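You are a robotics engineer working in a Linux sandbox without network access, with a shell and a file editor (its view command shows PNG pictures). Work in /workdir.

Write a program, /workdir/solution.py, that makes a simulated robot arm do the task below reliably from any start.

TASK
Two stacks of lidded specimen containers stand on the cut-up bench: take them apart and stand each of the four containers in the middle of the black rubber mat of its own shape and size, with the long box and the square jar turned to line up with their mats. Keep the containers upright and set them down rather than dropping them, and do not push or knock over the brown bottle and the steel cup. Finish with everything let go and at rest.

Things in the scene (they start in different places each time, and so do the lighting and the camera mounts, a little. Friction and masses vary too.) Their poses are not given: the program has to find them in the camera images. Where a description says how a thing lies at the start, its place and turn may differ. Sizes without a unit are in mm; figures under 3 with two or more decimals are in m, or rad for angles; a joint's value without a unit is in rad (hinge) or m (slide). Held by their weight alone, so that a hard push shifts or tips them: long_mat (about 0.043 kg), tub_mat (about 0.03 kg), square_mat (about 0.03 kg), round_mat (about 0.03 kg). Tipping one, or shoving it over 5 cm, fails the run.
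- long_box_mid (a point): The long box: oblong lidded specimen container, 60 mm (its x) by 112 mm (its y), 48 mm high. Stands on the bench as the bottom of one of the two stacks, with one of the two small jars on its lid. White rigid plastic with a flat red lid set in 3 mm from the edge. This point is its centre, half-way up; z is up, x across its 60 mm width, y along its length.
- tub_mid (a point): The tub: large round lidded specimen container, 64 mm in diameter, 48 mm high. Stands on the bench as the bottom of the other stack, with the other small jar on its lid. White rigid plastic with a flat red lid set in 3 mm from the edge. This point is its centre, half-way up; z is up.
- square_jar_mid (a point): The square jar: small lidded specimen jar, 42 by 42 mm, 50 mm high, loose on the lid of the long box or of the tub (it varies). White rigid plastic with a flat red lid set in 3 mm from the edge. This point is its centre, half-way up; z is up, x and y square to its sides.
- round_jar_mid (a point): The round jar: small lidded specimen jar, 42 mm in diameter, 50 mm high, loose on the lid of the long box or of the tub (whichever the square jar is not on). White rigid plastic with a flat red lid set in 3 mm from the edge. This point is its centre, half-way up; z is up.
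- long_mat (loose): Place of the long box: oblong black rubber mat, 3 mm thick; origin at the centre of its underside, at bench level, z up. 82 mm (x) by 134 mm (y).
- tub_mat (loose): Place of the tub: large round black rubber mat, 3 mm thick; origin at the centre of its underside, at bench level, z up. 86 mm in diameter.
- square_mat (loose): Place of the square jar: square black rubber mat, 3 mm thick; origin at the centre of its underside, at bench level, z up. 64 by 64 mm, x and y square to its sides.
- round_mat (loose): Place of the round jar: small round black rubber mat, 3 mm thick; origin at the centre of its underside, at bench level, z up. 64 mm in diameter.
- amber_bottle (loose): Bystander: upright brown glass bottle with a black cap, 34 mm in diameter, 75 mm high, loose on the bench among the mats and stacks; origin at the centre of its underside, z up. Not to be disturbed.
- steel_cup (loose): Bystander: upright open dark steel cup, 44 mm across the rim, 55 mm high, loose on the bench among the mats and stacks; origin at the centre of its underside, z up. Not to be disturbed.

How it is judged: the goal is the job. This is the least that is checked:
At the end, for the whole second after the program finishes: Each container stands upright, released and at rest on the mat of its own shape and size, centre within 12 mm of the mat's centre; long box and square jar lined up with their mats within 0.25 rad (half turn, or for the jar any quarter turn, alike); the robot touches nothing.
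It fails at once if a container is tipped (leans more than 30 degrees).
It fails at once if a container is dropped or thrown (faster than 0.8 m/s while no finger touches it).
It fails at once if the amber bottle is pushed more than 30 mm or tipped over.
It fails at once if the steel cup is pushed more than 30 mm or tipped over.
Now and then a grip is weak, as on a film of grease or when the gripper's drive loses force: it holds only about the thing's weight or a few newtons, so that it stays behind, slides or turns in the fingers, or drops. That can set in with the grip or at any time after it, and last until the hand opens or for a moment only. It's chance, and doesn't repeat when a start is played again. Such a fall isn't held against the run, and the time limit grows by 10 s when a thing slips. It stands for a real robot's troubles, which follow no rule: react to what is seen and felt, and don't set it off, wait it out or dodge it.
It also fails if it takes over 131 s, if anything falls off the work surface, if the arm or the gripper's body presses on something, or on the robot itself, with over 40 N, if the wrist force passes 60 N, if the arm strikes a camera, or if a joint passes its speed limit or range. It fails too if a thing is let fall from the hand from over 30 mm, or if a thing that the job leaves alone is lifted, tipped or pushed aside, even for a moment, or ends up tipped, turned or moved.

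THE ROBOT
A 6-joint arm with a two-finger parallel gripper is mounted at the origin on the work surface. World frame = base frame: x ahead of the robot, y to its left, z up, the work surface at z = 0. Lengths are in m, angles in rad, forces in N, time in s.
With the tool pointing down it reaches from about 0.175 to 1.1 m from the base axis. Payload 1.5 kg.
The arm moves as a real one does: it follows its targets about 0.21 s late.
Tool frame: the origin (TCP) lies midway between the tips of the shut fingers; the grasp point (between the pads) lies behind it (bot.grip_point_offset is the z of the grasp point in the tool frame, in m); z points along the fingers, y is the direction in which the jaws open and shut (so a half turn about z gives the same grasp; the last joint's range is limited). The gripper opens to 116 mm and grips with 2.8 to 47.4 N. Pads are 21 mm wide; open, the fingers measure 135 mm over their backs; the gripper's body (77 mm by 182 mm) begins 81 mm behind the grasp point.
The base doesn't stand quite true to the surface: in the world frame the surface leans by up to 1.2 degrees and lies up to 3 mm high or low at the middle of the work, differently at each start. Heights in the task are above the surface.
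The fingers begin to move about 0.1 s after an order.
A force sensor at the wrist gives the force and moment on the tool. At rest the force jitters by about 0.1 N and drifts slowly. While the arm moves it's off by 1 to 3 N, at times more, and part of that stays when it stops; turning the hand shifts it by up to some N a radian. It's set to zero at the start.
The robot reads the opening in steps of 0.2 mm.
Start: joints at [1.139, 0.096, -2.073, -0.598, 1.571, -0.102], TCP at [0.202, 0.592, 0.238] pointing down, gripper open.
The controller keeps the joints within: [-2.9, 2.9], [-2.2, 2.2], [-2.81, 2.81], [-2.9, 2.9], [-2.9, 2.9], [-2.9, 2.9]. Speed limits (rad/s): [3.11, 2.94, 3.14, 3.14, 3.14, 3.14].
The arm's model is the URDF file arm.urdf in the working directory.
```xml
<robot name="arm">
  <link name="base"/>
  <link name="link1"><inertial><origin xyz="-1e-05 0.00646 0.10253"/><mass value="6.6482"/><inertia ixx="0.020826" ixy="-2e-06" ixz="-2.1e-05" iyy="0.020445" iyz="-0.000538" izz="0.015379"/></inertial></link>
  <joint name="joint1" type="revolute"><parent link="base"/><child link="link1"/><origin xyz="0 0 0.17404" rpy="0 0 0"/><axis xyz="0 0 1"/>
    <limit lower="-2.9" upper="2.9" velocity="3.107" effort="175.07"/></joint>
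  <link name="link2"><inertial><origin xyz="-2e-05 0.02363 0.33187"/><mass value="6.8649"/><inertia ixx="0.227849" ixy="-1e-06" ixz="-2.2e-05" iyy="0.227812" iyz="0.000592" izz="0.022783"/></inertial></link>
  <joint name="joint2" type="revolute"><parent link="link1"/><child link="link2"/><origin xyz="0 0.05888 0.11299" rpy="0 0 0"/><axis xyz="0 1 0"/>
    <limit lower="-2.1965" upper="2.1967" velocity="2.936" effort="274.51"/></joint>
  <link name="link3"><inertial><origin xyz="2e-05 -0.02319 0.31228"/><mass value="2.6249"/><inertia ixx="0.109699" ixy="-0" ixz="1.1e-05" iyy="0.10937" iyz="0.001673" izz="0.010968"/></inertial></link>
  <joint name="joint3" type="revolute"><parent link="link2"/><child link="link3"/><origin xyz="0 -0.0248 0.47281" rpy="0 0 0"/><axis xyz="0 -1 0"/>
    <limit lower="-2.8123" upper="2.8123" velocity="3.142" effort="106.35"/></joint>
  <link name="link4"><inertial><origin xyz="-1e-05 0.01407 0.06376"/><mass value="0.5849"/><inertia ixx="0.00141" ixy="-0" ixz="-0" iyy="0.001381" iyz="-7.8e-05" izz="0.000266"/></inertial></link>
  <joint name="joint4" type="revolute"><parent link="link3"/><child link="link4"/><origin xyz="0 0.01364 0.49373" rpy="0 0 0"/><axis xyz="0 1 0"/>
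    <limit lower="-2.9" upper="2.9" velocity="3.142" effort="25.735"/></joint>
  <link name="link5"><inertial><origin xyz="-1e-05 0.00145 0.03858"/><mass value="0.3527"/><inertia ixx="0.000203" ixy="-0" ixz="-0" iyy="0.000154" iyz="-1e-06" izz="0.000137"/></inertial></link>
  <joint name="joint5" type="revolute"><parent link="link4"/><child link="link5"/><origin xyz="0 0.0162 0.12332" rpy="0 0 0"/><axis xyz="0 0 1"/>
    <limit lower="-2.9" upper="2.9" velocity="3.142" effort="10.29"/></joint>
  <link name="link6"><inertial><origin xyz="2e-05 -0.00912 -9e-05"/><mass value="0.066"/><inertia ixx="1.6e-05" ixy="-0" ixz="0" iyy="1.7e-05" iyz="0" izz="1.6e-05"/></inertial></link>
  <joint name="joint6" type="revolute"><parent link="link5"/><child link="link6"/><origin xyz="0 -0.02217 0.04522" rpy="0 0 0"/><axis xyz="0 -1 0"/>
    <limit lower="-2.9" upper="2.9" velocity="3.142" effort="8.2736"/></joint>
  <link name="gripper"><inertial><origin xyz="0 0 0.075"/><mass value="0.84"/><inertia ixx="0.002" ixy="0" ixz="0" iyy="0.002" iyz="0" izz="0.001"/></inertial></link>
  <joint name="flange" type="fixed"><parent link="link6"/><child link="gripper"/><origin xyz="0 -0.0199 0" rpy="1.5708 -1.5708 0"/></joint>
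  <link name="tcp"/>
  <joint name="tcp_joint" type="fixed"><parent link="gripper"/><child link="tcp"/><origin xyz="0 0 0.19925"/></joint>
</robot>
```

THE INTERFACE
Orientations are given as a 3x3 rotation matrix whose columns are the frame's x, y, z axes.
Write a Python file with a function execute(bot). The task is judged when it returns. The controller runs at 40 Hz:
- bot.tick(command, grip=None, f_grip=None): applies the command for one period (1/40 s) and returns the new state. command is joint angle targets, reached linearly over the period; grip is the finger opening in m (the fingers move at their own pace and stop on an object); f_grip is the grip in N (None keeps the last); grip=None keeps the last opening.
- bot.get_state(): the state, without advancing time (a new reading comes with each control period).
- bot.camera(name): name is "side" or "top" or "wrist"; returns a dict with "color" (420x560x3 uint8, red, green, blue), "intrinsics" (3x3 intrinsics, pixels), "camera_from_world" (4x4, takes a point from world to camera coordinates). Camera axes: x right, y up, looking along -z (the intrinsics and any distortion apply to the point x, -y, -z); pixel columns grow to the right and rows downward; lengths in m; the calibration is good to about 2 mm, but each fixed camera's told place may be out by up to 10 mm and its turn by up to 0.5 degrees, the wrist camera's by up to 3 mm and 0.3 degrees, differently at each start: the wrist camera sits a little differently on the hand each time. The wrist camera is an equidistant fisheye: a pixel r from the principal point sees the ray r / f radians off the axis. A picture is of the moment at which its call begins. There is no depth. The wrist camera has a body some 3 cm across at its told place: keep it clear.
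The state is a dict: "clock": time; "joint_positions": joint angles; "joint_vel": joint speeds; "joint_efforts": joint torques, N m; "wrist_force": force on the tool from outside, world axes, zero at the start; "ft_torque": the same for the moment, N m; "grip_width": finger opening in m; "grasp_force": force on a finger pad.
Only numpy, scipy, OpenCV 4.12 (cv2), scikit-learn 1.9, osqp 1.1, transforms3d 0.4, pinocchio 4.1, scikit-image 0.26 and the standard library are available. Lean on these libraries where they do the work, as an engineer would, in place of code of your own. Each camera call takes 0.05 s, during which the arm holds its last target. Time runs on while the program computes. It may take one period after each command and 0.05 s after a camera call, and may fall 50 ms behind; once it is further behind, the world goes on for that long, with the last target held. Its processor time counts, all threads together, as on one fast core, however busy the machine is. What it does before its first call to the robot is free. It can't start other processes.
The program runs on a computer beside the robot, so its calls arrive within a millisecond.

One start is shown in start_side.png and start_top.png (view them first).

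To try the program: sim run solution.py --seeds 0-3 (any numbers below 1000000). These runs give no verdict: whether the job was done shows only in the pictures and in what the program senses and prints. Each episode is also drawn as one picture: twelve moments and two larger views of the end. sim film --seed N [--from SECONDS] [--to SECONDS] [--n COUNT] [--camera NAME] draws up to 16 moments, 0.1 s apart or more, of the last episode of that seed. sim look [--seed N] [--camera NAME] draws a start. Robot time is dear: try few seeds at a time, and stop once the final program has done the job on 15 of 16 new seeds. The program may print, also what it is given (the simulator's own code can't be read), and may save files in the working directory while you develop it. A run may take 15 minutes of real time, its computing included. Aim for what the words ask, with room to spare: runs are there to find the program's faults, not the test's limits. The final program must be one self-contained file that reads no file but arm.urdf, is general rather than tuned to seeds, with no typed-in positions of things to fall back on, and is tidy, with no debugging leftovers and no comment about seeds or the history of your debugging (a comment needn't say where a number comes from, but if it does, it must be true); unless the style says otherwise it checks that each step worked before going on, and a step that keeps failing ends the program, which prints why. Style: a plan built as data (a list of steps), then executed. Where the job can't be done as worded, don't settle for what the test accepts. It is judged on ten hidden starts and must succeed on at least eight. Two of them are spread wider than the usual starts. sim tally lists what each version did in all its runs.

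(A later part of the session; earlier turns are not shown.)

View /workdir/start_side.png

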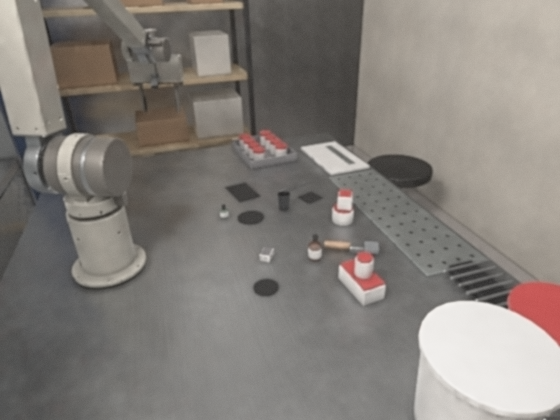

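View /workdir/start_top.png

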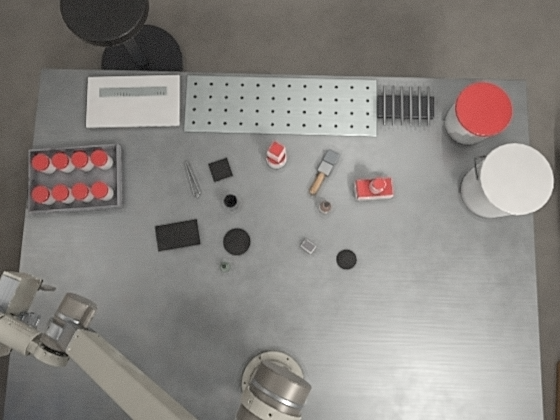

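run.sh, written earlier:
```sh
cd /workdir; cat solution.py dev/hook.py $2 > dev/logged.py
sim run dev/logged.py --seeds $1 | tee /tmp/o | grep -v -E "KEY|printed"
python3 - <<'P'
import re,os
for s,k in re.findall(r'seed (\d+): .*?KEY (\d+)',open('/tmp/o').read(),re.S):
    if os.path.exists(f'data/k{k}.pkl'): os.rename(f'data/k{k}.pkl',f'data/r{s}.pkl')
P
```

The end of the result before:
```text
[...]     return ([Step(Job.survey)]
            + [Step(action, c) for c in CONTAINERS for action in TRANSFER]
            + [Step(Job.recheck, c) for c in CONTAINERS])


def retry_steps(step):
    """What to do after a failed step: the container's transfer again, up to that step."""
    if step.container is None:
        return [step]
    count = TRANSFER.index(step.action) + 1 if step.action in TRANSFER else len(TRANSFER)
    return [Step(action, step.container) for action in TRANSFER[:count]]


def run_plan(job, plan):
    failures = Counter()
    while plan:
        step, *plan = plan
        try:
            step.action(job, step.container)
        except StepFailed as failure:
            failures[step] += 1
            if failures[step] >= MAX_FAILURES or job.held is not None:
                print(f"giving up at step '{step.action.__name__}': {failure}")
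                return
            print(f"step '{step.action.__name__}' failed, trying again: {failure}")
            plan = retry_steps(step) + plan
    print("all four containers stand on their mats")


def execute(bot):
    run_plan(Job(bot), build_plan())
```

```bash
cd /workdir; PYTHONPATH=dev python3 - <<'E'
import ed
from ed import R
def between(a,b,new):
    s=ed.s; i=s.index(a); j=s.index(b,i); R(s[i:j],new)
between("    def lower_onto(","    # -- the steps",'''    def approach(self, c, lid):
        """Lower the held container to just above its place, pausing to look if the grip
        changes on the way. Returns False if it turns out to be standing already."""
        arm = self.arm
        for _ in range(MAX_FAILURES):
            tool = self.tool_for(c, lid, arm.target)
            gap = arm.target[2, 3] - tool[2, 3]
            if gap <= TOUCH_GAP:
                return gap > TOUCH_GAP / 2
            speed = VERTICAL_SPEED / (4 if self.grip_failing(c) else 2)
            loosened, bumped = arm.loosened(), arm.pushed(BUMP_FORCE)
            if arm.move(raised(tool, TOUCH_GAP), speed, lambda: loosened() or bumped()):
                return True
            if bumped():
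                return False
            arm.halt_descent()
            arm.await_fingers()
            self.has_slipped(c)
        return True

    def lower_onto(self, c, lid):
        """Lower the held container until it stands with its lid about here, and let go."""
        arm = self.arm
        if self.approach(c, lid):
            arm.tick(f_grip=LANDING_GRIP_FORCE)
            arm.wait(0.3)
            touched = arm.pushed(TOUCH_FORCE)
            arm.move(raised(self.tool_for(c, lid, arm.target), -TOUCH_GAP), TOUCH_SPEED,
                     lambda: touched() or self.hand_empty(c), ramp=0.1)
        arm.halt_descent()
        self.ensure_held(c)
        self.scene.poses[c.lid] = lid
        self.let_go(c)

''')
R('''    def set_grip(''','''    def halt_descent(self):
        """Take back the distance by which the target has run ahead of the tool."""
        self.tick(raised(self.target, self.tool[2, 3] - self.target[2, 3]))

    def set_grip(''')
R('''- rest > limit
''','''- rest > limit

    def loosened(self):
        """A test of whether the grip has become weaker or narrower than it is now."""
        force, width = self.state["grasp_force"], self.state["grip_width"]
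        return lambda: (self.state["grasp_force"] < 0.75 * force
                        or self.state["grip_width"] < width - 0.002)
''')
R('''        if not arm.follow([to_coordinates(above), to_coordinates(tool)], VERTICAL_SPEED, arm.pushed(BUMP_FORCE)):
''','''        descent = [to_coordinates(above), to_coordinates(tool)]
        if not arm.follow(descent, VERTICAL_SPEED, arm.pushed(BUMP_FORCE)):
            arm.halt_descent()
''')
R("MAX_FAILURES = 4\n\n\n","")
R("TURN_TOLERANCE = 0.08\n","TURN_TOLERANCE = 0.08\nMAX_FAILURES = 4\n")
R("< 2.3) & (np.abs(yaws) < 2.3)]","< 2.1) & (np.abs(yaws) < 2.7)]")
R("((0.20, -0.56), (0.80, 0.56))","((0.12, -0.62), (0.80, 0.62))")
R("half - 0.1)","half - (0.1, 0.15))")
R('''        (x, _), ys = self.scene.middle, np.linspace(0.39, -0.39, 7)
        return [self.look_from(hand_at((x + side * 0.1, side * y), SURVEY_HEIGHT, side * np.pi / 2))
                for side in (1, -1) for y in ys]
''','''        return [self.look_from(hand_at((x, side * y), SURVEY_HEIGHT, side * np.pi / 2))
                for side, x in zip((1, -1), SURVEY_ROWS) for y in SURVEY_STOPS]
''')
R("SURVEY_HEIGHT = 0.22\n","SURVEY_ROWS = (0.59, 0.39)\nSURVEY_STOPS = np.linspace(0.41, -0.41, 7)\nSURVEY_HEIGHT = 0.22\n")
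R('''            pose = self.find_lid(LONG_BOX, views, [LONG_BOX.height], self.poses[on_box.lid][:2, 3], 0.05)
''','''            near = self.poses[on_box.lid][:2, 3]
            pose = self.find_lid(LONG_BOX, views, [LONG_BOX.height], near, radius=0.05)
''')
R("12 if near is None else 4","16 if near is None else 5")
E
awk 'length>100' solution.py; bash dev/run.sh 100-105
```

```text
            pose, support = self.fit(c.mat, frame((dx, dy, 0)) @ self.poses[c.mat], [view], STANDING)
        crowding = cv2.GaussianBlur(np.maximum(self.scene.obstacles(c) - tips + 0.015, 0), (0, 0), 6)
        if points[0, 2] - arm.target[2, 3] > 0.025 and not arm.follow(path[:1], VERTICAL_SPEED, stop):
seed 100: ran (81.36 s, 1.93 s of it while the program computed)
  peaks (forces smoothed over 0.04 s; joint_speed as a share of its limit): {'wrist_N': 9.92, 'joint_speed': 0.54}
    the square jar is 0.6 mm and 0.006 rad off its mat's middle
    the round jar is 1.0 mm and 0.000 rad off its mat's middle
    step 'lift' failed, trying again: the grip on the tub did not hold
    the tub is 0.5 mm and 0.000 rad off its mat's middle
    the long box is 0.4 mm and 0.003 rad off its mat's middle
    all four containers stand on their mats
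seed 101: ran (78.25 s, 1.97 s of it while the program computed)
  peaks (forces smoothed over 0.04 s; joint_speed as a share of its limit): {'wrist_N': 15.29, 'joint_speed': 0.54}
    the square jar is 0.9 mm and 0.005 rad off its mat's middle
    the round jar is 0.9 mm and 0.000 rad off its mat's middle
    the tub is 0.5 mm and 0.000 rad off its mat's middle
    the long box is 1.0 mm and 0.001 rad off its mat's middle
    all four containers stand on their mats
seed 102: ran (76.23 s, 1.93 s of it while the program computed)
  peaks (forces smoothed over 0.04 s; joint_speed as a share of its limit): {'wrist_N': 11.26, 'joint_speed': 0.54}
    the square jar is 0.5 mm and 0.004 rad off its mat's middle
    the round jar is 1.3 mm and 0.000 rad off its mat's middle
    the tub is 0.8 mm and 0.000 rad off its mat's middle
    the long box is 0.5 mm and 0.002 rad off its mat's middle
    all four containers stand on their mats
seed 103: ran (73.35 s, 2.05 s of it while the program computed)
  peaks (forces smoothed over 0.04 s; joint_speed as a share of its limit): {'wrist_N': 16.53, 'joint_speed': 0.54}
    the square jar is 1.2 mm and 0.003 rad off its mat's middle
    the round jar is 1.5 mm and 0.000 rad off its mat's middle
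    the tub is 0.4 mm and 0.000 rad off its mat's middle
    the long box is 1.0 mm and 0.000 rad off its mat's middle
    all four containers stand on their mats
seed 104: ran (78.53 s, 1.88 s of it while the program computed)
  peaks (forces smoothed over 0.04 s; joint_speed as a share of its limit): {'wrist_N': 19.13, 'joint_speed': 0.55}
    the square jar is 0.7 mm and 0.006 rad off its mat's middle
    the round jar is 0.4 mm and 0.000 rad off its mat's middle
    the tub is 0.8 mm and 0.000 rad off its mat's middle
    the long box is 0.7 mm and 0.002 rad off its mat's middle
    all four containers stand on their mats
seed 105: ran (79.98 s, 1.88 s of it while the program computed)
  peaks (forces smoothed over 0.04 s; joint_speed as a share of its limit): {'wrist_N': 6.47, 'joint_speed': 0.55}
    the square jar is 0.2 mm and 0.004 rad off its mat's middle
    the round jar is 0.4 mm and 0.000 rad off its mat's middle
    the tub is 0.8 mm and 0.000 rad off its mat's middle
    step 'lift' failed, trying again: the grip on the long box did not hold
    the long box is 0.9 mm and 0.004 rad off its mat's middle
    all four containers stand on their mats
seed 100 drawn, picture: /workdir/pics/film_42_100.png
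seed 101 drawn, picture: /workdir/pics/film_42_101.png
seed 102 drawn, picture: /workdir/pics/film_42_102.png
seed 103 drawn, picture: /workdir/pics/film_42_103.png
seed 104 drawn, picture: /workdir/pics/film_42_104.png
seed 105 drawn, picture: /workdir/pics/film_42_105.png
6 run
```

```bash
cd /workdir; python3 dev/land.py 100 101 102 103 104 105; python3 - <<'E'
import pickle,cv2,numpy as np
rows=[]
for s in range(100,106):
    a,b=[x['color'][120:310,110:450,::-1] for x in pickle.load(open(f'data/r{s}.pkl','rb'))['top']]
    d=np.clip(128+2*(cv2.GaussianBlur(b,(3,3),0).astype(int)-cv2.GaussianBlur(a,(3,3),0)),0,255).astype('u1')
    rows.append(cv2.resize(np.hstack([a,b,d]),None,fx=1.6,fy=1.6))
cv2.imwrite('pics/m.png',np.vstack(rows))
E
```

View /workdir/pics/m.png

```text
100 w 0.8/0.6 dz 2.8 pk 11.6 | w 1.6/1.2 dz 3.3 pk 5.4 | w 2.6/2.0 dz 3.6 pk 9.0 | w 2.5/2.4 dz 4.0 pk 0.6 | g in 13..17.5: 0
101 w 1.2/0.7 dz 4.1 pk 7.4 | w 1.1/0.7 dz 8.1 pk 1.0 | w 2.0/1.4 dz 4.0 pk 13.3 | w 3.3/3.0 dz 4.1 pk 4.8 | g in 13..17.5: 0
102 w 1.0/0.9 dz 2.5 pk 4.0 | w 1.0/0.9 dz 2.7 pk 11.5 | w 1.5/1.4 dz 4.1 pk 3.8 | w 3.4/3.1 dz 2.2 pk 2.5 | g in 13..17.5: 0
103 w 1.2/1.1 dz 2.0 pk 13.8 | w 0.9/1.2 dz 2.7 pk 15.3 | w 2.3/2.0 dz 4.0 pk 10.0 | w 2.8/2.3 dz 3.7 pk 8.4 | g in 13..17.5: 0
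104 w 1.1/0.8 dz 2.9 pk 16.4 | w 0.9/0.8 dz 3.8 pk 9.1 | w 2.3/2.0 dz 3.6 pk 8.0 | w 2.5/2.1 dz 2.7 pk 4.8 | g in 13..17.5: 0
105 w 1.1/1.2 dz 3.9 pk 1.4 | w 0.2/0.2 dz 3.1 pk 2.6 | w 1.8/1.8 dz 4.0 pk 5.4 | w 3.1/3.1 dz 3.0 pk 0.6 | g in 13..17.5: 0
```

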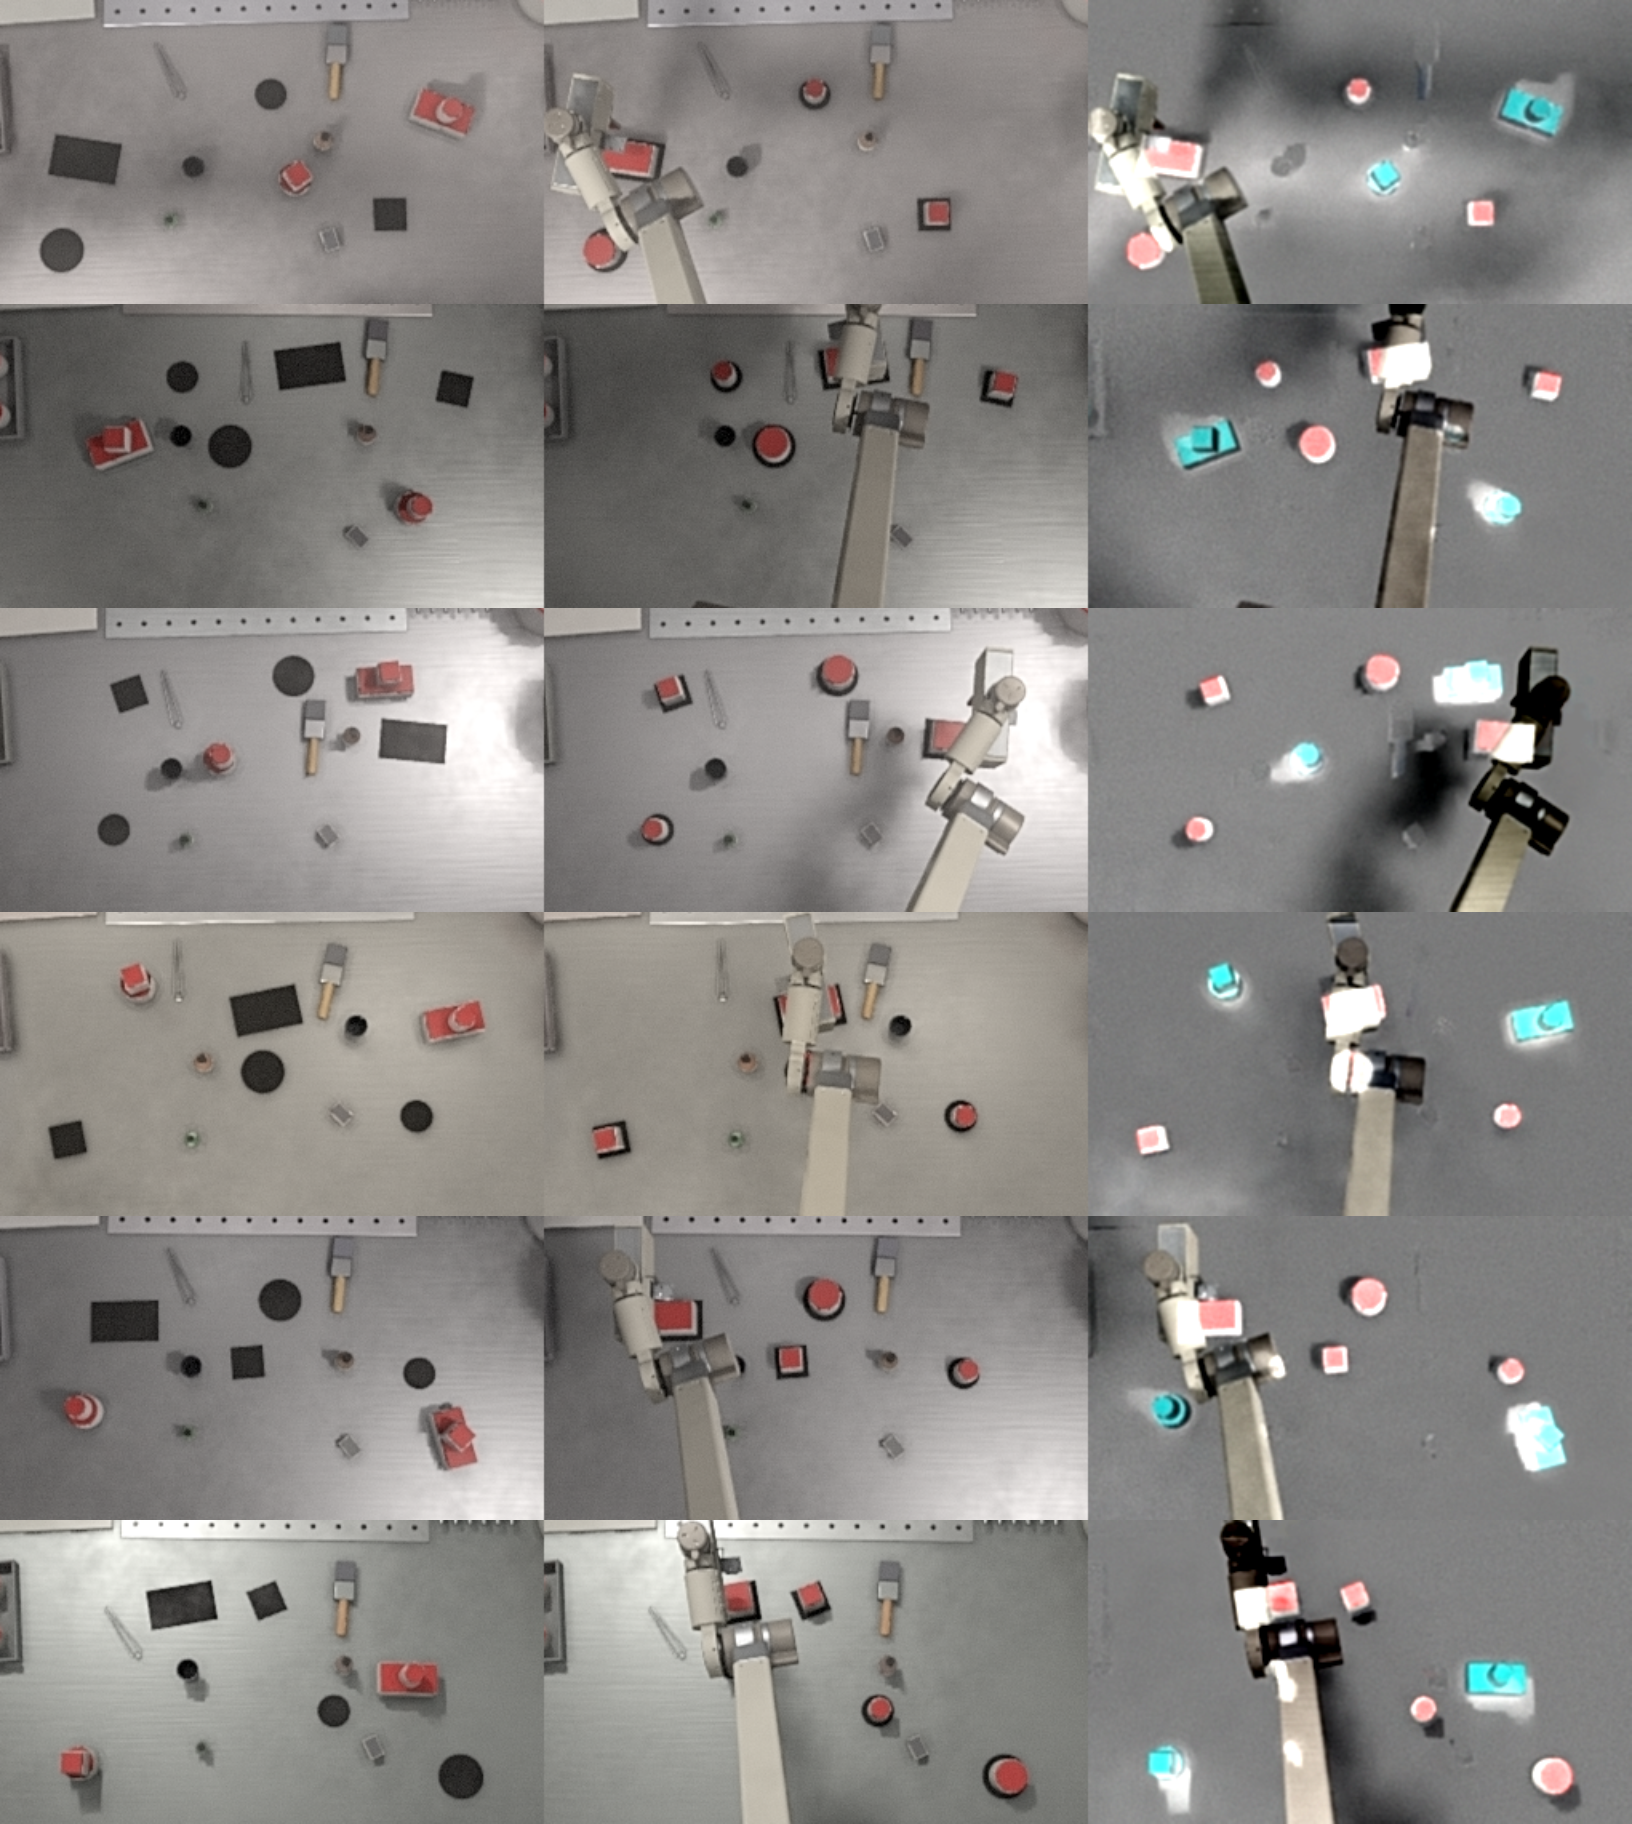

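```bash
cd /workdir; t=$(python3 dev/show.py 101 | grep "lower_onto round" | cut -d' ' -f1); python3 dev/show.py 101 $t $(python3 -c "print($t+6.5)") 6 | cut -c1-130; sed -n 1,25p solution.py; sed -n '/^# -* scene/,/^# -* arm/p' solution.py | head -60
```

```text
42.92      fit red 0.036 [0.6397 0.186 ] h 0.0889 yaw -0.003 lean 0.017 sup 1.00
42.92      look_in_hand [ 0.0006  0.0001 -0.0306] [0.0165 0.    ] held [ 0.0006  0.     -0.0301]
42.92 lower_onto round jar
43.10   cmd [642.4 186.9  59.3] act [641.4 186.5  59.4] F [ 2.3 -4.5 -0.5] w 41.5 g 18.0 
43.25   cmd [641.9 186.8  57.1] act [642.  186.6  59.3] F [ 2.2 -4.7 -0.6] w 41.5 g 18.0 
43.40   cmd [641.7 186.7  52.4] act [641.7 186.5  57.6] F [ 2.3 -5.3 -0.5] w 41.5 g 18.0 
43.55   cmd [641.8 186.8  44.5] act [640.4 186.2  52.6] F [ 2.1 -5.2 -0.8] w 41.5 g 18.0 
43.70   cmd [642.1 186.8  35.7] act [641.2 186.4  46.1] F [ 1.7 -5.3 -0.8] w 41.5 g 18.0 
43.85   cmd [642.  186.8  28.9] act [641.2 186.4  37.6] F [ 2.5 -4.5 -0.4] w 41.5 g 18.0 
44.00   cmd [642.1 186.8  27.4] act [641.7 186.5  30.7] F [ 1.7 -4.4 -1.1] w 41.5 g 18.0 
44.15   cmd [642.4 186.9  28.3] act [642.  186.5  28. ] F [ 2.1 -4.9 -0.7] w 41.8 g 7.0 {'f_grip': 7.0}
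44.30   cmd [642.4 186.9  28.3] act [642.4 186.8  28.3] F [ 2.2 -4.7 -0.5] w 41.8 g 7.0 
44.45   cmd [642.4 186.9  28.3] act [642.4 187.3  28.4] F [ 2.2 -4.7 -0.4] w 41.8 g 7.0 
44.60   cmd [642.3 186.9  28.2] act [642.5 187.3  28.4] F [ 2.3 -4.8 -0.3] w 41.8 g 7.0 
44.75   cmd [642.1 186.8  27. ] act [642.5 187.3  28.5] F [ 2.1 -4.7 -0.5] w 41.8 g 7.0 
44.90   cmd [642.1 186.8  26.4] act [642.6 187.3  28.1] F [ 2.1 -4.7 -0.6] w 41.8 g 7.0 
45.05   cmd [642.1 186.8  25.8] act [642.3 187.2  26.9] F [ 2.2 -4.4 -0.9] w 41.8 g 7.0 
45.20   cmd [642.1 186.8  25.2] act [642.2 187.2  26.1] F [ 2.2 -4.7 -0.8] w 41.8 g 7.0 
45.35   cmd [642.1 186.8  24.6] act [642.1 187.2  25.4] F [ 2.2 -4.5 -0.7] w 41.8 g 7.0 
45.50   cmd [642.1 186.8  24. ] act [642.1 187.2  24.8] F [ 2.2 -4.4 -0.4] w 41.8 g 7.0 
45.65   cmd [642.1 186.8  23.4] act [642.1 187.2  24.3] F [ 1.4 -4.6  0.8] w 41.8 g 7.0 
45.80   cmd [642.1 186.8  22.8] act [642.1 187.2  23.6] F [ 1.8 -4.6  0.8] w 41.8 g 7.0 
45.95   cmd [642.1 186.8  22.2] act [642.  187.2  23. ] F [ 2.  -4.4  0.9] w 41.8 g 7.0 
46.10   cmd [642.1 186.8  21.6] act [642.  187.2  22.4] F [ 2.6 -4.4  0.7] w 41.8 g 7.0 
46.25   cmd [642.1 186.8  21. ] act [642.  187.1  21.8] F [ 3.  -4.7  0.9] w 41.8 g 7.0 
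46.40   cmd [642.1 186.8  20.4] act [641.9 187.1  21.1] F [ 3.  -4.9  0.9] w 41.8 g 7.0 
46.55   cmd [642.1 186.8  19.8] act [641.8 187.   20.4] F [ 2.9 -4.9  1.2] w 41.8 g 7.0 
46.58 let_go round jar
46.70   cmd [642.4 186.9  20.4] act [641.7 187.   19.8] F [ 1.7 -4.7  0.5] w 42.7 g 0.0 
46.85   cmd [642.4 186.9  20.4] act [641.7 187.   19.7] F [ 2.1 -4.7  0.4] w 57.5 g 0.0 
47.00   cmd [642.4 186.9  20.4] act [641.7 187.   19.7] F [ 2.  -4.6  0.2] w 59.9 g 0.0 
47.15   cmd [642.6 186.9  21.5] act [642.1 187.1  20. ] F [ 2.1 -4.6 -0.3] w 59.9 g 0.0 
47.30   cmd [642.2 186.8  27.2] act [642.4 187.2  20.2] F [ 2.1 -4.5  0.3] w 59.9 g 0.0 
47.45   cmd [642.3 186.9  44. ] act [643.5 187.4  24.1] F [ 1.7 -4.6  0.1] w 59.9 g 0.0 
47.60   cmd [644.  187.2  68.2] act [644.  187.5  39.3] F [ 2.1 -4.5 -0.2] w 59.9 g 0.0 
47.75   cmd [644.7 187.3  92.3] act [644.5 187.6  62. ] F [ 2.5 -4.6 -0.5] w 59.9 g 0.0 
47.90   cmd [644.8 187.3 115.6] act [643.2 187.3  84.5] F [ 0.5 -3.4 -0. ] w 59.9 g 0.0 
48.05   cmd [644.6 187.3 132.9] act [643.2 187.3 107.5] F [ 1.8 -4.1 -0.5] w 59.9 g 0.0 
48.20   cmd [643.  187.  136.8] act [644.1 187.5 127. ] F [ 2.8 -5.1  1. ] w 59.9 g 0.0 
48.33 check round jar
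48.35   cmd [642.4 186.9 135. ] act [643.7 187.4 135. ] F [ 2.1 -4.6  0.3] w 59.9 g 0.0 
48.50   cmd [642.4 186.9 135. ] act [642.4 187.2 134.5] F [ 2.3 -4.4 -0.3] w 59.9 g 0.0 
48.52      fit red 0.036 [0.6412 0.1873] h 0.0529 yaw 0.000 lean 0.000 sup 1.00
48.52      fit dark 0.064 [0.6419 0.186 ] h 0.0031 yaw 1.571 lean 0.000 sup 1.00
48.52 locate tub
48.70   cmd [641.4 184.6 135.1] act [642.1 187.1 134.3] F [ 2.3 -4.5  0. ] w 61.0 g 0.0 
48.85   cmd [634.4 171.3 135.7] act [642.9 185.2 135.7] F [ 2.5 -4.4 -0.4] w 77.1 g 0.0 
49.00   cmd [610.2 129.6 135.6] act [639.  174.2 138.3] F [ 2.8 -2.8  0.2] w 81.8 g 0.0 
49.15   cmd [577.   72.3 135.5] act [618.6 140.4 136.9] F [ 2.8 -4.2 -3. ] w 82.0 g 0.0 
49.30   cmd [543.2  14.  135.4] act [589.4  88.7 137. ] F [ 2.4 -5.8  0.9] w 82.0 g 0.0 
"""Unstack four specimen containers and stand each one on its own rubber mat.

The wrist camera surveys the bench. The outlines of the mats and lids are fitted in all
views at once, together with the lean of the bench and the error of the camera mount.
Each container is then located, picked, carried low over free bench, set down by touch
and checked. The plan is a list of steps (build_plan) that run_plan executes.
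"""
from collections import Counter
from copy import copy
from dataclasses import dataclass
from itertools import product
from typing import Callable, Optional

import cv2
import numpy as np
import pinocchio as pin
from scipy import ndimage
from scipy.optimize import least_squares
from skimage.graph import route_through_array

cv2.setNumThreads(1)

# ---------------------------------------------------------------------------- the things

MAT_THICKNESS = 0.003
# --------------------------------------------------------------------------------- scene

WORK_AREA = ((0.12, -0.62), (0.80, 0.62))       # the part of the bench that is surveyed
CLUTTER_LEVELS = (0.005, 0.025, 0.045, 0.065)
MIN_SUPPORT = 0.6
GOOD_SUPPORT = 0.8

# How far a fit may stray from its guess: shifts along x, y, z and turns about them.
STANDING = np.array([0.05, 0.05, 0.0005, 0.002, 0.002, 1.0])
FALLEN = np.array([0.05, 0.05, 0.02, 0.05, 0.05, 1.0])
IN_HAND = np.array([0.001, 0.002, 0.02, 0.001, 0.05, 0.005])


class Scene:
    """What has been seen: the bench plane, the camera mount, the mats, lids and clutter."""

    def __init__(self):
        self.grid = Grid(*WORK_AREA, 0.002)
        self.middle = np.mean(WORK_AREA, 0)
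        self.plane = np.zeros(3)    # height at the middle, slope along x, slope along y
        self.mount = np.eye(4)      # the true camera frame in the told one
        self.bias = {}              # how far outside the true edge each feature's edge lies
        self.poses = {}             # outline -> pose of the centre of its top face
        self.clutter = None         # heights of all that is neither container nor mat

    def point(self, xy, height):
        """World points at a height above the bench."""
        z = self.plane[0] + (xy - self.middle) @ self.plane[1:] + height
        return np.concatenate([xy, np.asarray(z)[..., None]], -1)

    def upright(self, xy, height, yaw):
        """A pose square to the bench."""
        lean = pin.exp3(np.array([self.plane[2], -self.plane[1], 0.0]))
        return frame(self.point(np.asarray(xy), height), lean @ turn(yaw))

    def height(self, pose):
        return pose[2, 3] - self.point(pose[:2, 3], 0.0)[2]

    def lean(self, pose):
        return np.arccos(min(1.0, pose[:3, 2] @ self.upright(self.middle, 0, 0)[:3, 2]))

    @staticmethod
    def fuse(views, images, points, prior, prior_weight):
        """The mean of a prior and of the views' images at these points."""
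        total, count = prior * prior_weight, prior_weight
        for view, image in zip(views, images):
            values, seen = view.sample(image, points)
            total, count = total + values * seen, count + seen
        return (total / count).astype(np.float32)

    def find_mats(self, views):
        """Dark blobs of a mat's shape and size vote, view by view, for the mat's place."""
        votes = {c: [] for c in CONTAINERS}
        points, cell = self.point(self.grid.xy, MAT_THICKNESS), self.grid.cell
        for view in views:
            dark, seen = view.sample(view.features["dark"], points)
            dark = cv2.morphologyEx(cv2.medianBlur(dark, 5), cv2.MORPH_TOPHAT, np.ones((55, 55)))
            for level in (0.25, 0.4, 0.6, 0.85):
                blobs = ((dark > level) & seen).astype(np.uint8)
                for contour in cv2.findContours(blobs, cv2.RETR_EXTERNAL, cv2.CHAIN_APPROX_NONE)[0]:
```

```bash
cd /workdir; PYTHONPATH=dev python3 - <<'E'
from ed import R
R('''    def lean(self, pose):
        return np.arccos(min(1.0, pose[:3, 2] @ self.upright(self.middle, 0, 0)[:3, 2]))

''','')
R('''            pose, support = self.fit(c.mat, frame((dx, dy, 0)) @ self.poses[c.mat], [view], STANDING)
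''','''            guess = frame((dx, dy, 0)) @ self.poses[c.mat]
            pose, support = self.fit(c.mat, guess, [view], STANDING)
''')
R('''        crowding = cv2.GaussianBlur(np.maximum(self.scene.obstacles(c) - tips + 0.015, 0), (0, 0), 6)
''','''        in_the_way = np.maximum(self.scene.obstacles(c) - tips + 0.015, 0)
        crowding = cv2.GaussianBlur(in_the_way, (0, 0), 6)
''')
R('''        if points[0, 2] - arm.target[2, 3] > 0.025 and not''','''        climb = points[0, 2] - arm.target[2, 3]
        if climb > 0.025 and not''')
R("TOUCH_GAP = 0.004 ","TOUCH_GAP = 0.005 ")
R('''        finding = f"the {c.name} is {offset * 1000:.1f} mm and {angle:.3f} rad off its mat's middle"
''','''        finding = f"the {c.name} stands {offset * 1000:.1f} mm from its mat's middle"
        if not c.round:
            finding += f", turned by {angle:.3f} rad"
''')
E
sed -i 's/s.lean(r\[0\])/np.arccos(min(1,r[0][2,2]))/' dev/hook.py; python3 -m pyflakes solution.py 2>&1 | head; md5sum solution.py; sim run solution.py --seeds 200-207 | tee /tmp/f1
```

```text
877db64950a8869e1234fb468665da5d  solution.py
seed 200: ran (90.42 s, 1.97 s of it while the program computed)
  peaks (forces smoothed over 0.04 s; joint_speed as a share of its limit): {'wrist_N': 14.67, 'joint_speed': 0.54}
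  printed:
    step 'lift' failed, trying again: the grip on the square jar did not hold
    step 'lift' failed, trying again: the grip on the square jar did not hold
    the square jar stands 0.2 mm from its mat's middle, turned by 0.001 rad
    the round jar stands 0.1 mm from its mat's middle
    the tub stands 0.2 mm from its mat's middle
    the long box stands 0.6 mm from its mat's middle, turned by 0.001 rad
    all four containers stand on their mats
seed 201: ran (76.23 s, 2.05 s of it while the program computed)
  peaks (forces smoothed over 0.04 s; joint_speed as a share of its limit): {'wrist_N': 12.51, 'joint_speed': 0.54}
  printed:
    the square jar stands 0.9 mm from its mat's middle, turned by 0.002 rad
    the round jar stands 1.1 mm from its mat's middle
    the tub stands 0.6 mm from its mat's middle
    the long box stands 0.3 mm from its mat's middle, turned by 0.004 rad
    all four containers stand on their mats
seed 202: ran (74.98 s, 1.93 s of it while the program computed)
  peaks (forces smoothed over 0.04 s; joint_speed as a share of its limit): {'wrist_N': 10.5, 'joint_speed': 0.54}
  printed:
    the square jar stands 0.8 mm from its mat's middle, turned by 0.000 rad
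    the round jar stands 0.6 mm from its mat's middle
    the tub stands 0.0 mm from its mat's middle
    the long box stands 1.0 mm from its mat's middle, turned by 0.002 rad
    all four containers stand on their mats
seed 203: ran (71.1 s, 2.0 s of it while the program computed)
  peaks (forces smoothed over 0.04 s; joint_speed as a share of its limit): {'wrist_N': 6.93, 'joint_speed': 0.55}
  printed:
    the square jar stands 0.4 mm from its mat's middle, turned by 0.002 rad
    the round jar stands 1.0 mm from its mat's middle
    the tub stands 0.6 mm from its mat's middle
    the long box stands 0.7 mm from its mat's middle, turned by 0.001 rad
    all four containers stand on their mats
seed 204: ran (84.18 s, 1.93 s of it while the program computed)
  peaks (forces smoothed over 0.04 s; joint_speed as a share of its limit): {'wrist_N': 10.73, 'joint_speed': 0.54}
  printed:
    step 'lift' failed, trying again: the grip on the square jar did not hold
    the square jar stands 0.8 mm from its mat's middle, turned by 0.002 rad
    the round jar stands 0.3 mm from its mat's middle
    the tub stands 0.4 mm from its mat's middle
    the long box stands 0.1 mm from its mat's middle, turned by 0.001 rad
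    all four containers stand on their mats
seed 205: ran (78.76 s, 1.93 s of it while the program computed)
  peaks (forces smoothed over 0.04 s; joint_speed as a share of its limit): {'wrist_N': 16.29, 'joint_speed': 0.54}
  printed:
    the square jar stands 0.4 mm from its mat's middle, turned by 0.004 rad
    the round jar stands 0.3 mm from its mat's middle
    the tub stands 0.2 mm from its mat's middle
    the long box stands 0.4 mm from its mat's middle, turned by 0.001 rad
    all four containers stand on their mats
seed 206: ran (72.59 s, 1.99 s of it while the program computed)
  peaks (forces smoothed over 0.04 s; joint_speed as a share of its limit): {'wrist_N': 4.58, 'joint_speed': 0.54}
  printed:
    the square jar stands 0.4 mm from its mat's middle, turned by 0.002 rad
    the round jar stands 0.5 mm from its mat's middle
    the tub stands 0.8 mm from its mat's middle
    the long box stands 0.5 mm from its mat's middle, turned by 0.001 rad
    all four containers stand on their mats
seed 207: ran (80.22 s, 2.02 s of it while the program computed)
  peaks (forces smoothed over 0.04 s; joint_speed as a share of its limit): {'wrist_N': 17.56, 'joint_speed': 0.54}
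  printed:
    the square jar stands 0.2 mm from its mat's middle, turned by 0.009 rad
    the round jar stands 0.8 mm from its mat's middle
    the tub stands 0.6 mm from its mat's middle
    the long box stands 0.5 mm from its mat's middle, turned by 0.005 rad
    all four containers stand on their mats
seed 200 drawn, picture: /workdir/pics/film_50_200.png
seed 201 drawn, picture: /workdir/pics/film_50_201.png
seed 202 drawn, picture: /workdir/pics/film_50_202.png
seed 203 drawn, picture: /workdir/pics/film_50_203.png
seed 204 drawn, picture: /workdir/pics/film_50_204.png
seed 205 drawn, picture: /workdir/pics/film_50_205.png
seed 206 drawn, picture: /workdir/pics/film_50_206.png
seed 207 drawn, picture: /workdir/pics/film_50_207.png
8 run
```

```bash
cd /workdir; md5sum solution.py; sim tally solution.py; ls pics | grep -E "_2(0[89]|1[0-5])" || sim run solution.py --seeds 208-215 | tee /tmp/f2
```

```text
877db64950a8869e1234fb468665da5d  solution.py
version 1, dev/cap0.py: 1 runs, on seeds 0; peak wrist force 0 N, highest fall 0 mm, largest shift of a thing to be left alone 0 mm
version 2, dev/cap0.py: 12 runs, on seeds 0-11; peak wrist force 0 N, highest fall 0 mm, largest shift of a thing to be left alone 0 mm
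version 3, dev/cap1.py: 3 runs, on seeds 1-3; peak wrist force 1 N, highest fall 0 mm, largest shift of a thing to be left alone 0 mm
version 4, dev/cap2.py: 5 runs, on seeds 1-2,4-5,7; peak wrist force 1 N, highest fall 0 mm, largest shift of a thing to be left alone 0 mm
version 5, dev/logged.py: 1 runs, on seeds 1; peak wrist force 4 N, highest fall 0 mm, largest shift of a thing to be left alone 0 mm
version 6, dev/logged.py: 1 runs, on seeds 1; peak wrist force 39 N, highest fall 0 mm, largest shift of a thing to be left alone 0 mm
version 7, dev/logged.py: 4 runs, on seeds 2-5; peak wrist force 13 N, highest fall 0 mm, largest shift of a thing to be left alone 0 mm
version 8, dev/logged.py: 4 runs, on seeds 6-9; peak wrist force 0 N, highest fall 0 mm, largest shift of a thing to be left alone 0 mm
version 9, dev/logged.py: 4 runs, on seeds 6-9; peak wrist force 15 N, highest fall 0 mm, largest shift of a thing to be left alone 0 mm
version 10, dev/logged.py: 1 runs, on seeds 10; peak wrist force 14 N, highest fall 74 mm, largest shift of a thing to be left alone 0 mm
version 11, dev/logged.py: 6 runs, on seeds 100-105; peak wrist force 19 N, highest fall 0 mm, largest shift of a thing to be left alone 0 mm
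version 12, solution.py as it stands: 8 runs, on seeds 200-207; peak wrist force 18 N, highest fall 0 mm, largest shift of a thing to be left alone 0 mm
seed 208: ran (73.08 s, 1.88 s of it while the program computed)
  peaks (forces smoothed over 0.04 s; joint_speed as a share of its limit): {'wrist_N': 16.79, 'joint_speed': 0.54}
  printed:
    the square jar stands 0.5 mm from its mat's middle, turned by 0.006 rad
    the round jar stands 0.6 mm from its mat's middle
    the tub stands 0.3 mm from its mat's middle
    the long box stands 1.1 mm from its mat's middle, turned by 0.001 rad
    all four containers stand on their mats
seed 209: ran (76.5 s, 2.0 s of it while the program computed)
  peaks (forces smoothed over 0.04 s; joint_speed as a share of its limit): {'wrist_N': 16.81, 'joint_speed': 0.54}
  printed:
    the square jar stands 0.9 mm from its mat's middle, turned by 0.005 rad
    the round jar stands 0.7 mm from its mat's middle
    the tub stands 0.6 mm from its mat's middle
    the long box stands 0.3 mm from its mat's middle, turned by 0.001 rad
    all four containers stand on their mats
seed 210: ran (76.53 s, 1.96 s of it while the program computed)
  peaks (forces smoothed over 0.04 s; joint_speed as a share of its limit): {'wrist_N': 19.38, 'joint_speed': 0.55}
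  printed:
    the square jar stands 0.9 mm from its mat's middle, turned by 0.006 rad
    the round jar stands 0.6 mm from its mat's middle
    the tub stands 0.6 mm from its mat's middle
    the long box stands 0.3 mm from its mat's middle, turned by 0.004 rad
    all four containers stand on their mats
seed 211: ran (79.23 s, 1.82 s of it while the program computed)
  peaks (forces smoothed over 0.04 s; joint_speed as a share of its limit): {'wrist_N': 7.05, 'joint_speed': 0.54}
  printed:
    the square jar stands 0.5 mm from its mat's middle, turned by 0.001 rad
    the round jar stands 0.8 mm from its mat's middle
    the tub stands 0.2 mm from its mat's middle
    step 'lift' failed, trying again: the grip on the long box did not hold
    the long box stands 0.6 mm from its mat's middle, turned by 0.001 rad
    all four containers stand on their mats
seed 212: ran (88.79 s, 2.12 s of it while the program computed)
  peaks (forces smoothed over 0.04 s; joint_speed as a share of its limit): {'wrist_N': 15.43, 'joint_speed': 0.54}
  printed:
    step 'carry' failed, trying again: the grip on the square jar gave way, so it was stood on the bench
    the square jar stands 0.4 mm from its mat's middle, turned by 0.007 rad
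    the round jar stands 1.3 mm from its mat's middle
    the tub stands 0.2 mm from its mat's middle
    the long box stands 0.4 mm from its mat's middle, turned by 0.002 rad
    all four containers stand on their mats
seed 213: ran (88.56 s, 2.03 s of it while the program computed)
  peaks (forces smoothed over 0.04 s; joint_speed as a share of its limit): {'wrist_N': 7.3, 'joint_speed': 0.54}
  printed:
    step 'lift' failed, trying again: the grip on the square jar did not hold
    step 'lift' failed, trying again: the grip on the square jar did not hold
    the square jar stands 0.5 mm from its mat's middle, turned by 0.000 rad
    the round jar stands 0.4 mm from its mat's middle
    the tub stands 0.1 mm from its mat's middle
    the long box stands 0.7 mm from its mat's middle, turned by 0.003 rad
    all four containers stand on their mats
seed 214: ran (75.91 s, 1.91 s of it while the program computed)
  peaks (forces smoothed over 0.04 s; joint_speed as a share of its limit): {'wrist_N': 8.33, 'joint_speed': 0.54}
  printed:
    the square jar stands 0.4 mm from its mat's middle, turned by 0.000 rad
    the round jar stands 0.9 mm from its mat's middle
    the tub stands 0.3 mm from its mat's middle
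    the long box stands 1.1 mm from its mat's middle, turned by 0.001 rad
    all four containers stand on their mats
seed 215: ran (79.76 s, 1.93 s of it while the program computed)
  peaks (forces smoothed over 0.04 s; joint_speed as a share of its limit): {'wrist_N': 15.23, 'joint_speed': 0.54}
  printed:
    the square jar stands 1.0 mm from its mat's middle, turned by 0.004 rad
    the round jar stands 1.0 mm from its mat's middle
    the tub stands 0.3 mm from its mat's middle
    the long box stands 0.6 mm from its mat's middle, turned by 0.002 rad
    all four containers stand on their mats
seed 208 drawn, picture: /workdir/pics/film_58_208.png
seed 209 drawn, picture: /workdir/pics/film_58_209.png
seed 210 drawn, picture: /workdir/pics/film_58_210.png
seed 211 drawn, picture: /workdir/pics/film_58_211.png
seed 212 drawn, picture: /workdir/pics/film_58_212.png
seed 213 drawn, picture: /workdir/pics/film_58_213.png
seed 214 drawn, picture: /workdir/pics/film_58_214.png
seed 215 drawn, picture: /workdir/pics/film_58_215.png
8 run
```

```bash
cd /workdir; md5sum solution.py; sim tally solution.py | tail -1; grep -n -i -E "seed|DBG|pickle|debug|open\(" solution.py; python3 - <<'E'
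import cv2,glob,numpy as np
ims=[]
for s in range(200,216):
    m=cv2.imread(glob.glob(f'pics/film_*_{s}.png')[-1])[800:1020,700:1090]
    m=cv2.resize(m,None,fx=1.2,fy=1.2); cv2.putText(m,str(s),(4,255),0,.7,(0,255,255),2); ims.append(m)
cv2.imwrite('pics/m.png',np.vstack([np.hstack(ims[i:i+4]) for i in range(0,16,4)]))
E
```

View /workdir/pics/m.png

```text
877db64950a8869e1234fb468665da5d  solution.py
version 12, solution.py as it stands: 16 runs, on seeds 200-215; peak wrist force 19 N, highest fall 0 mm, largest shift of a thing to be left alone 0 mm
```

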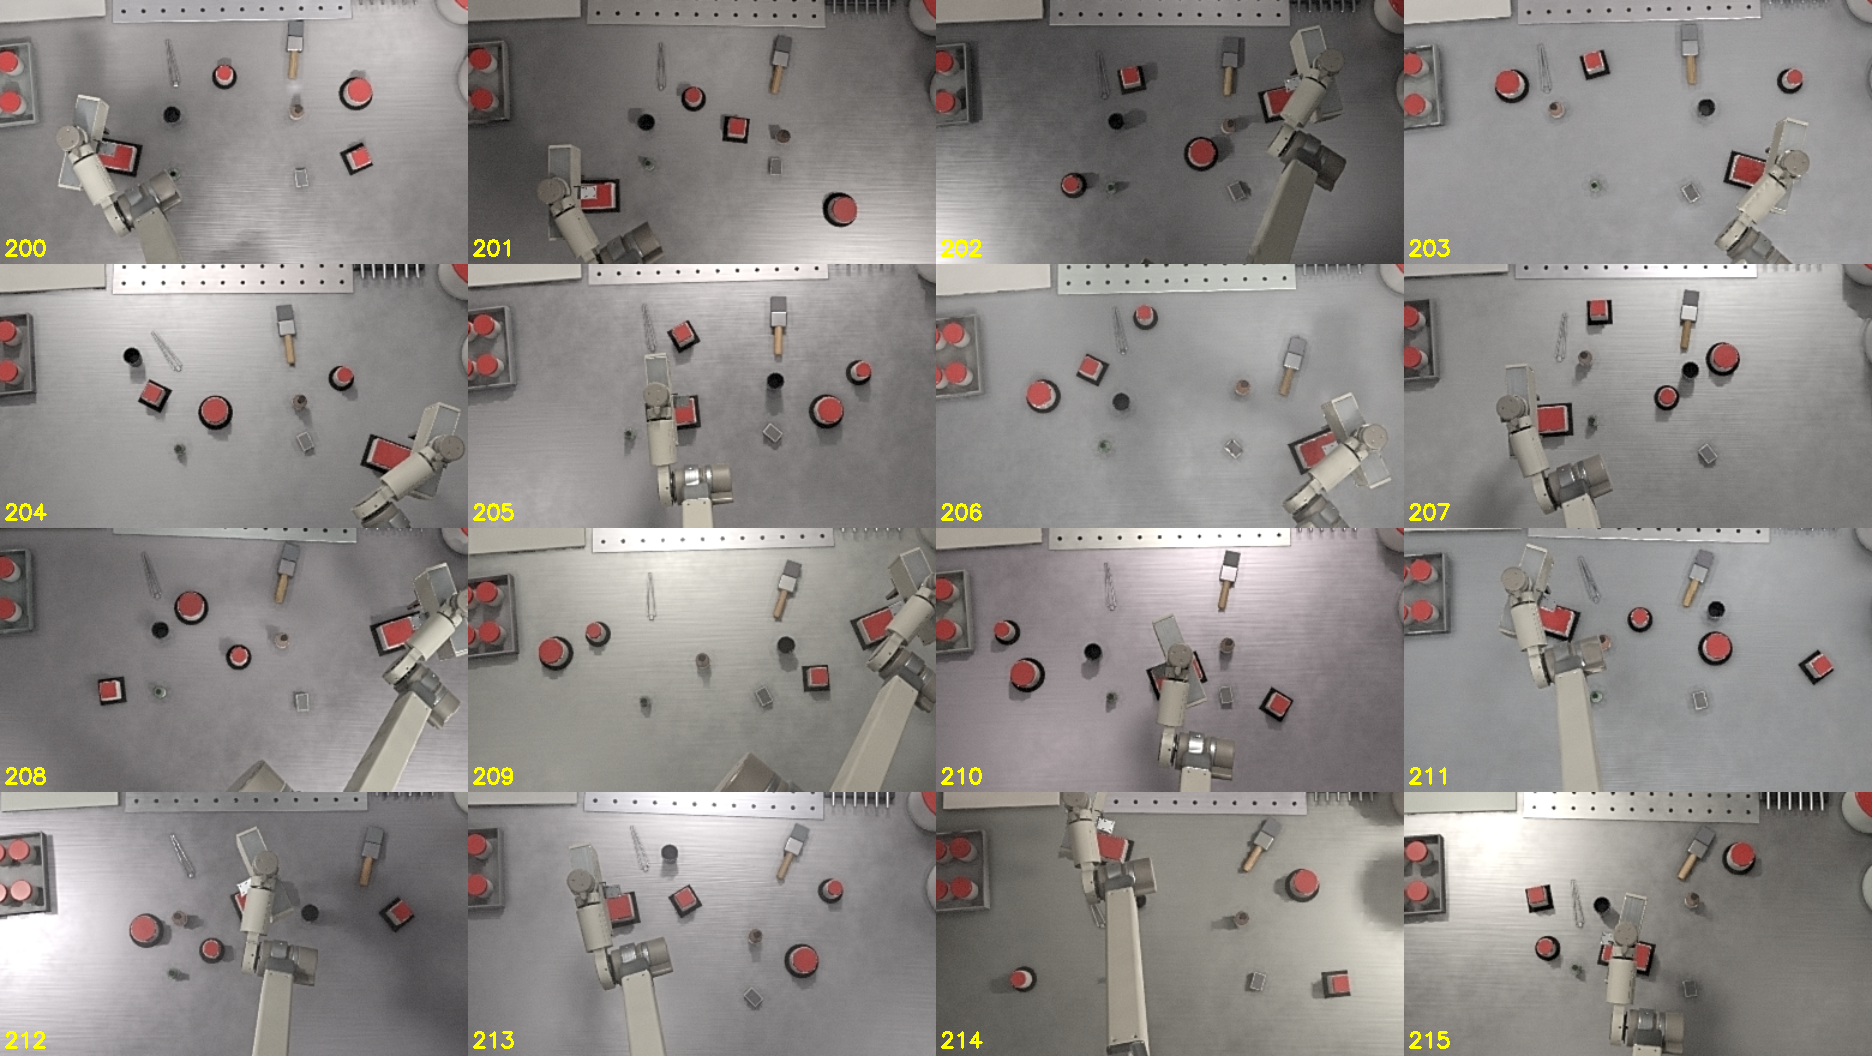

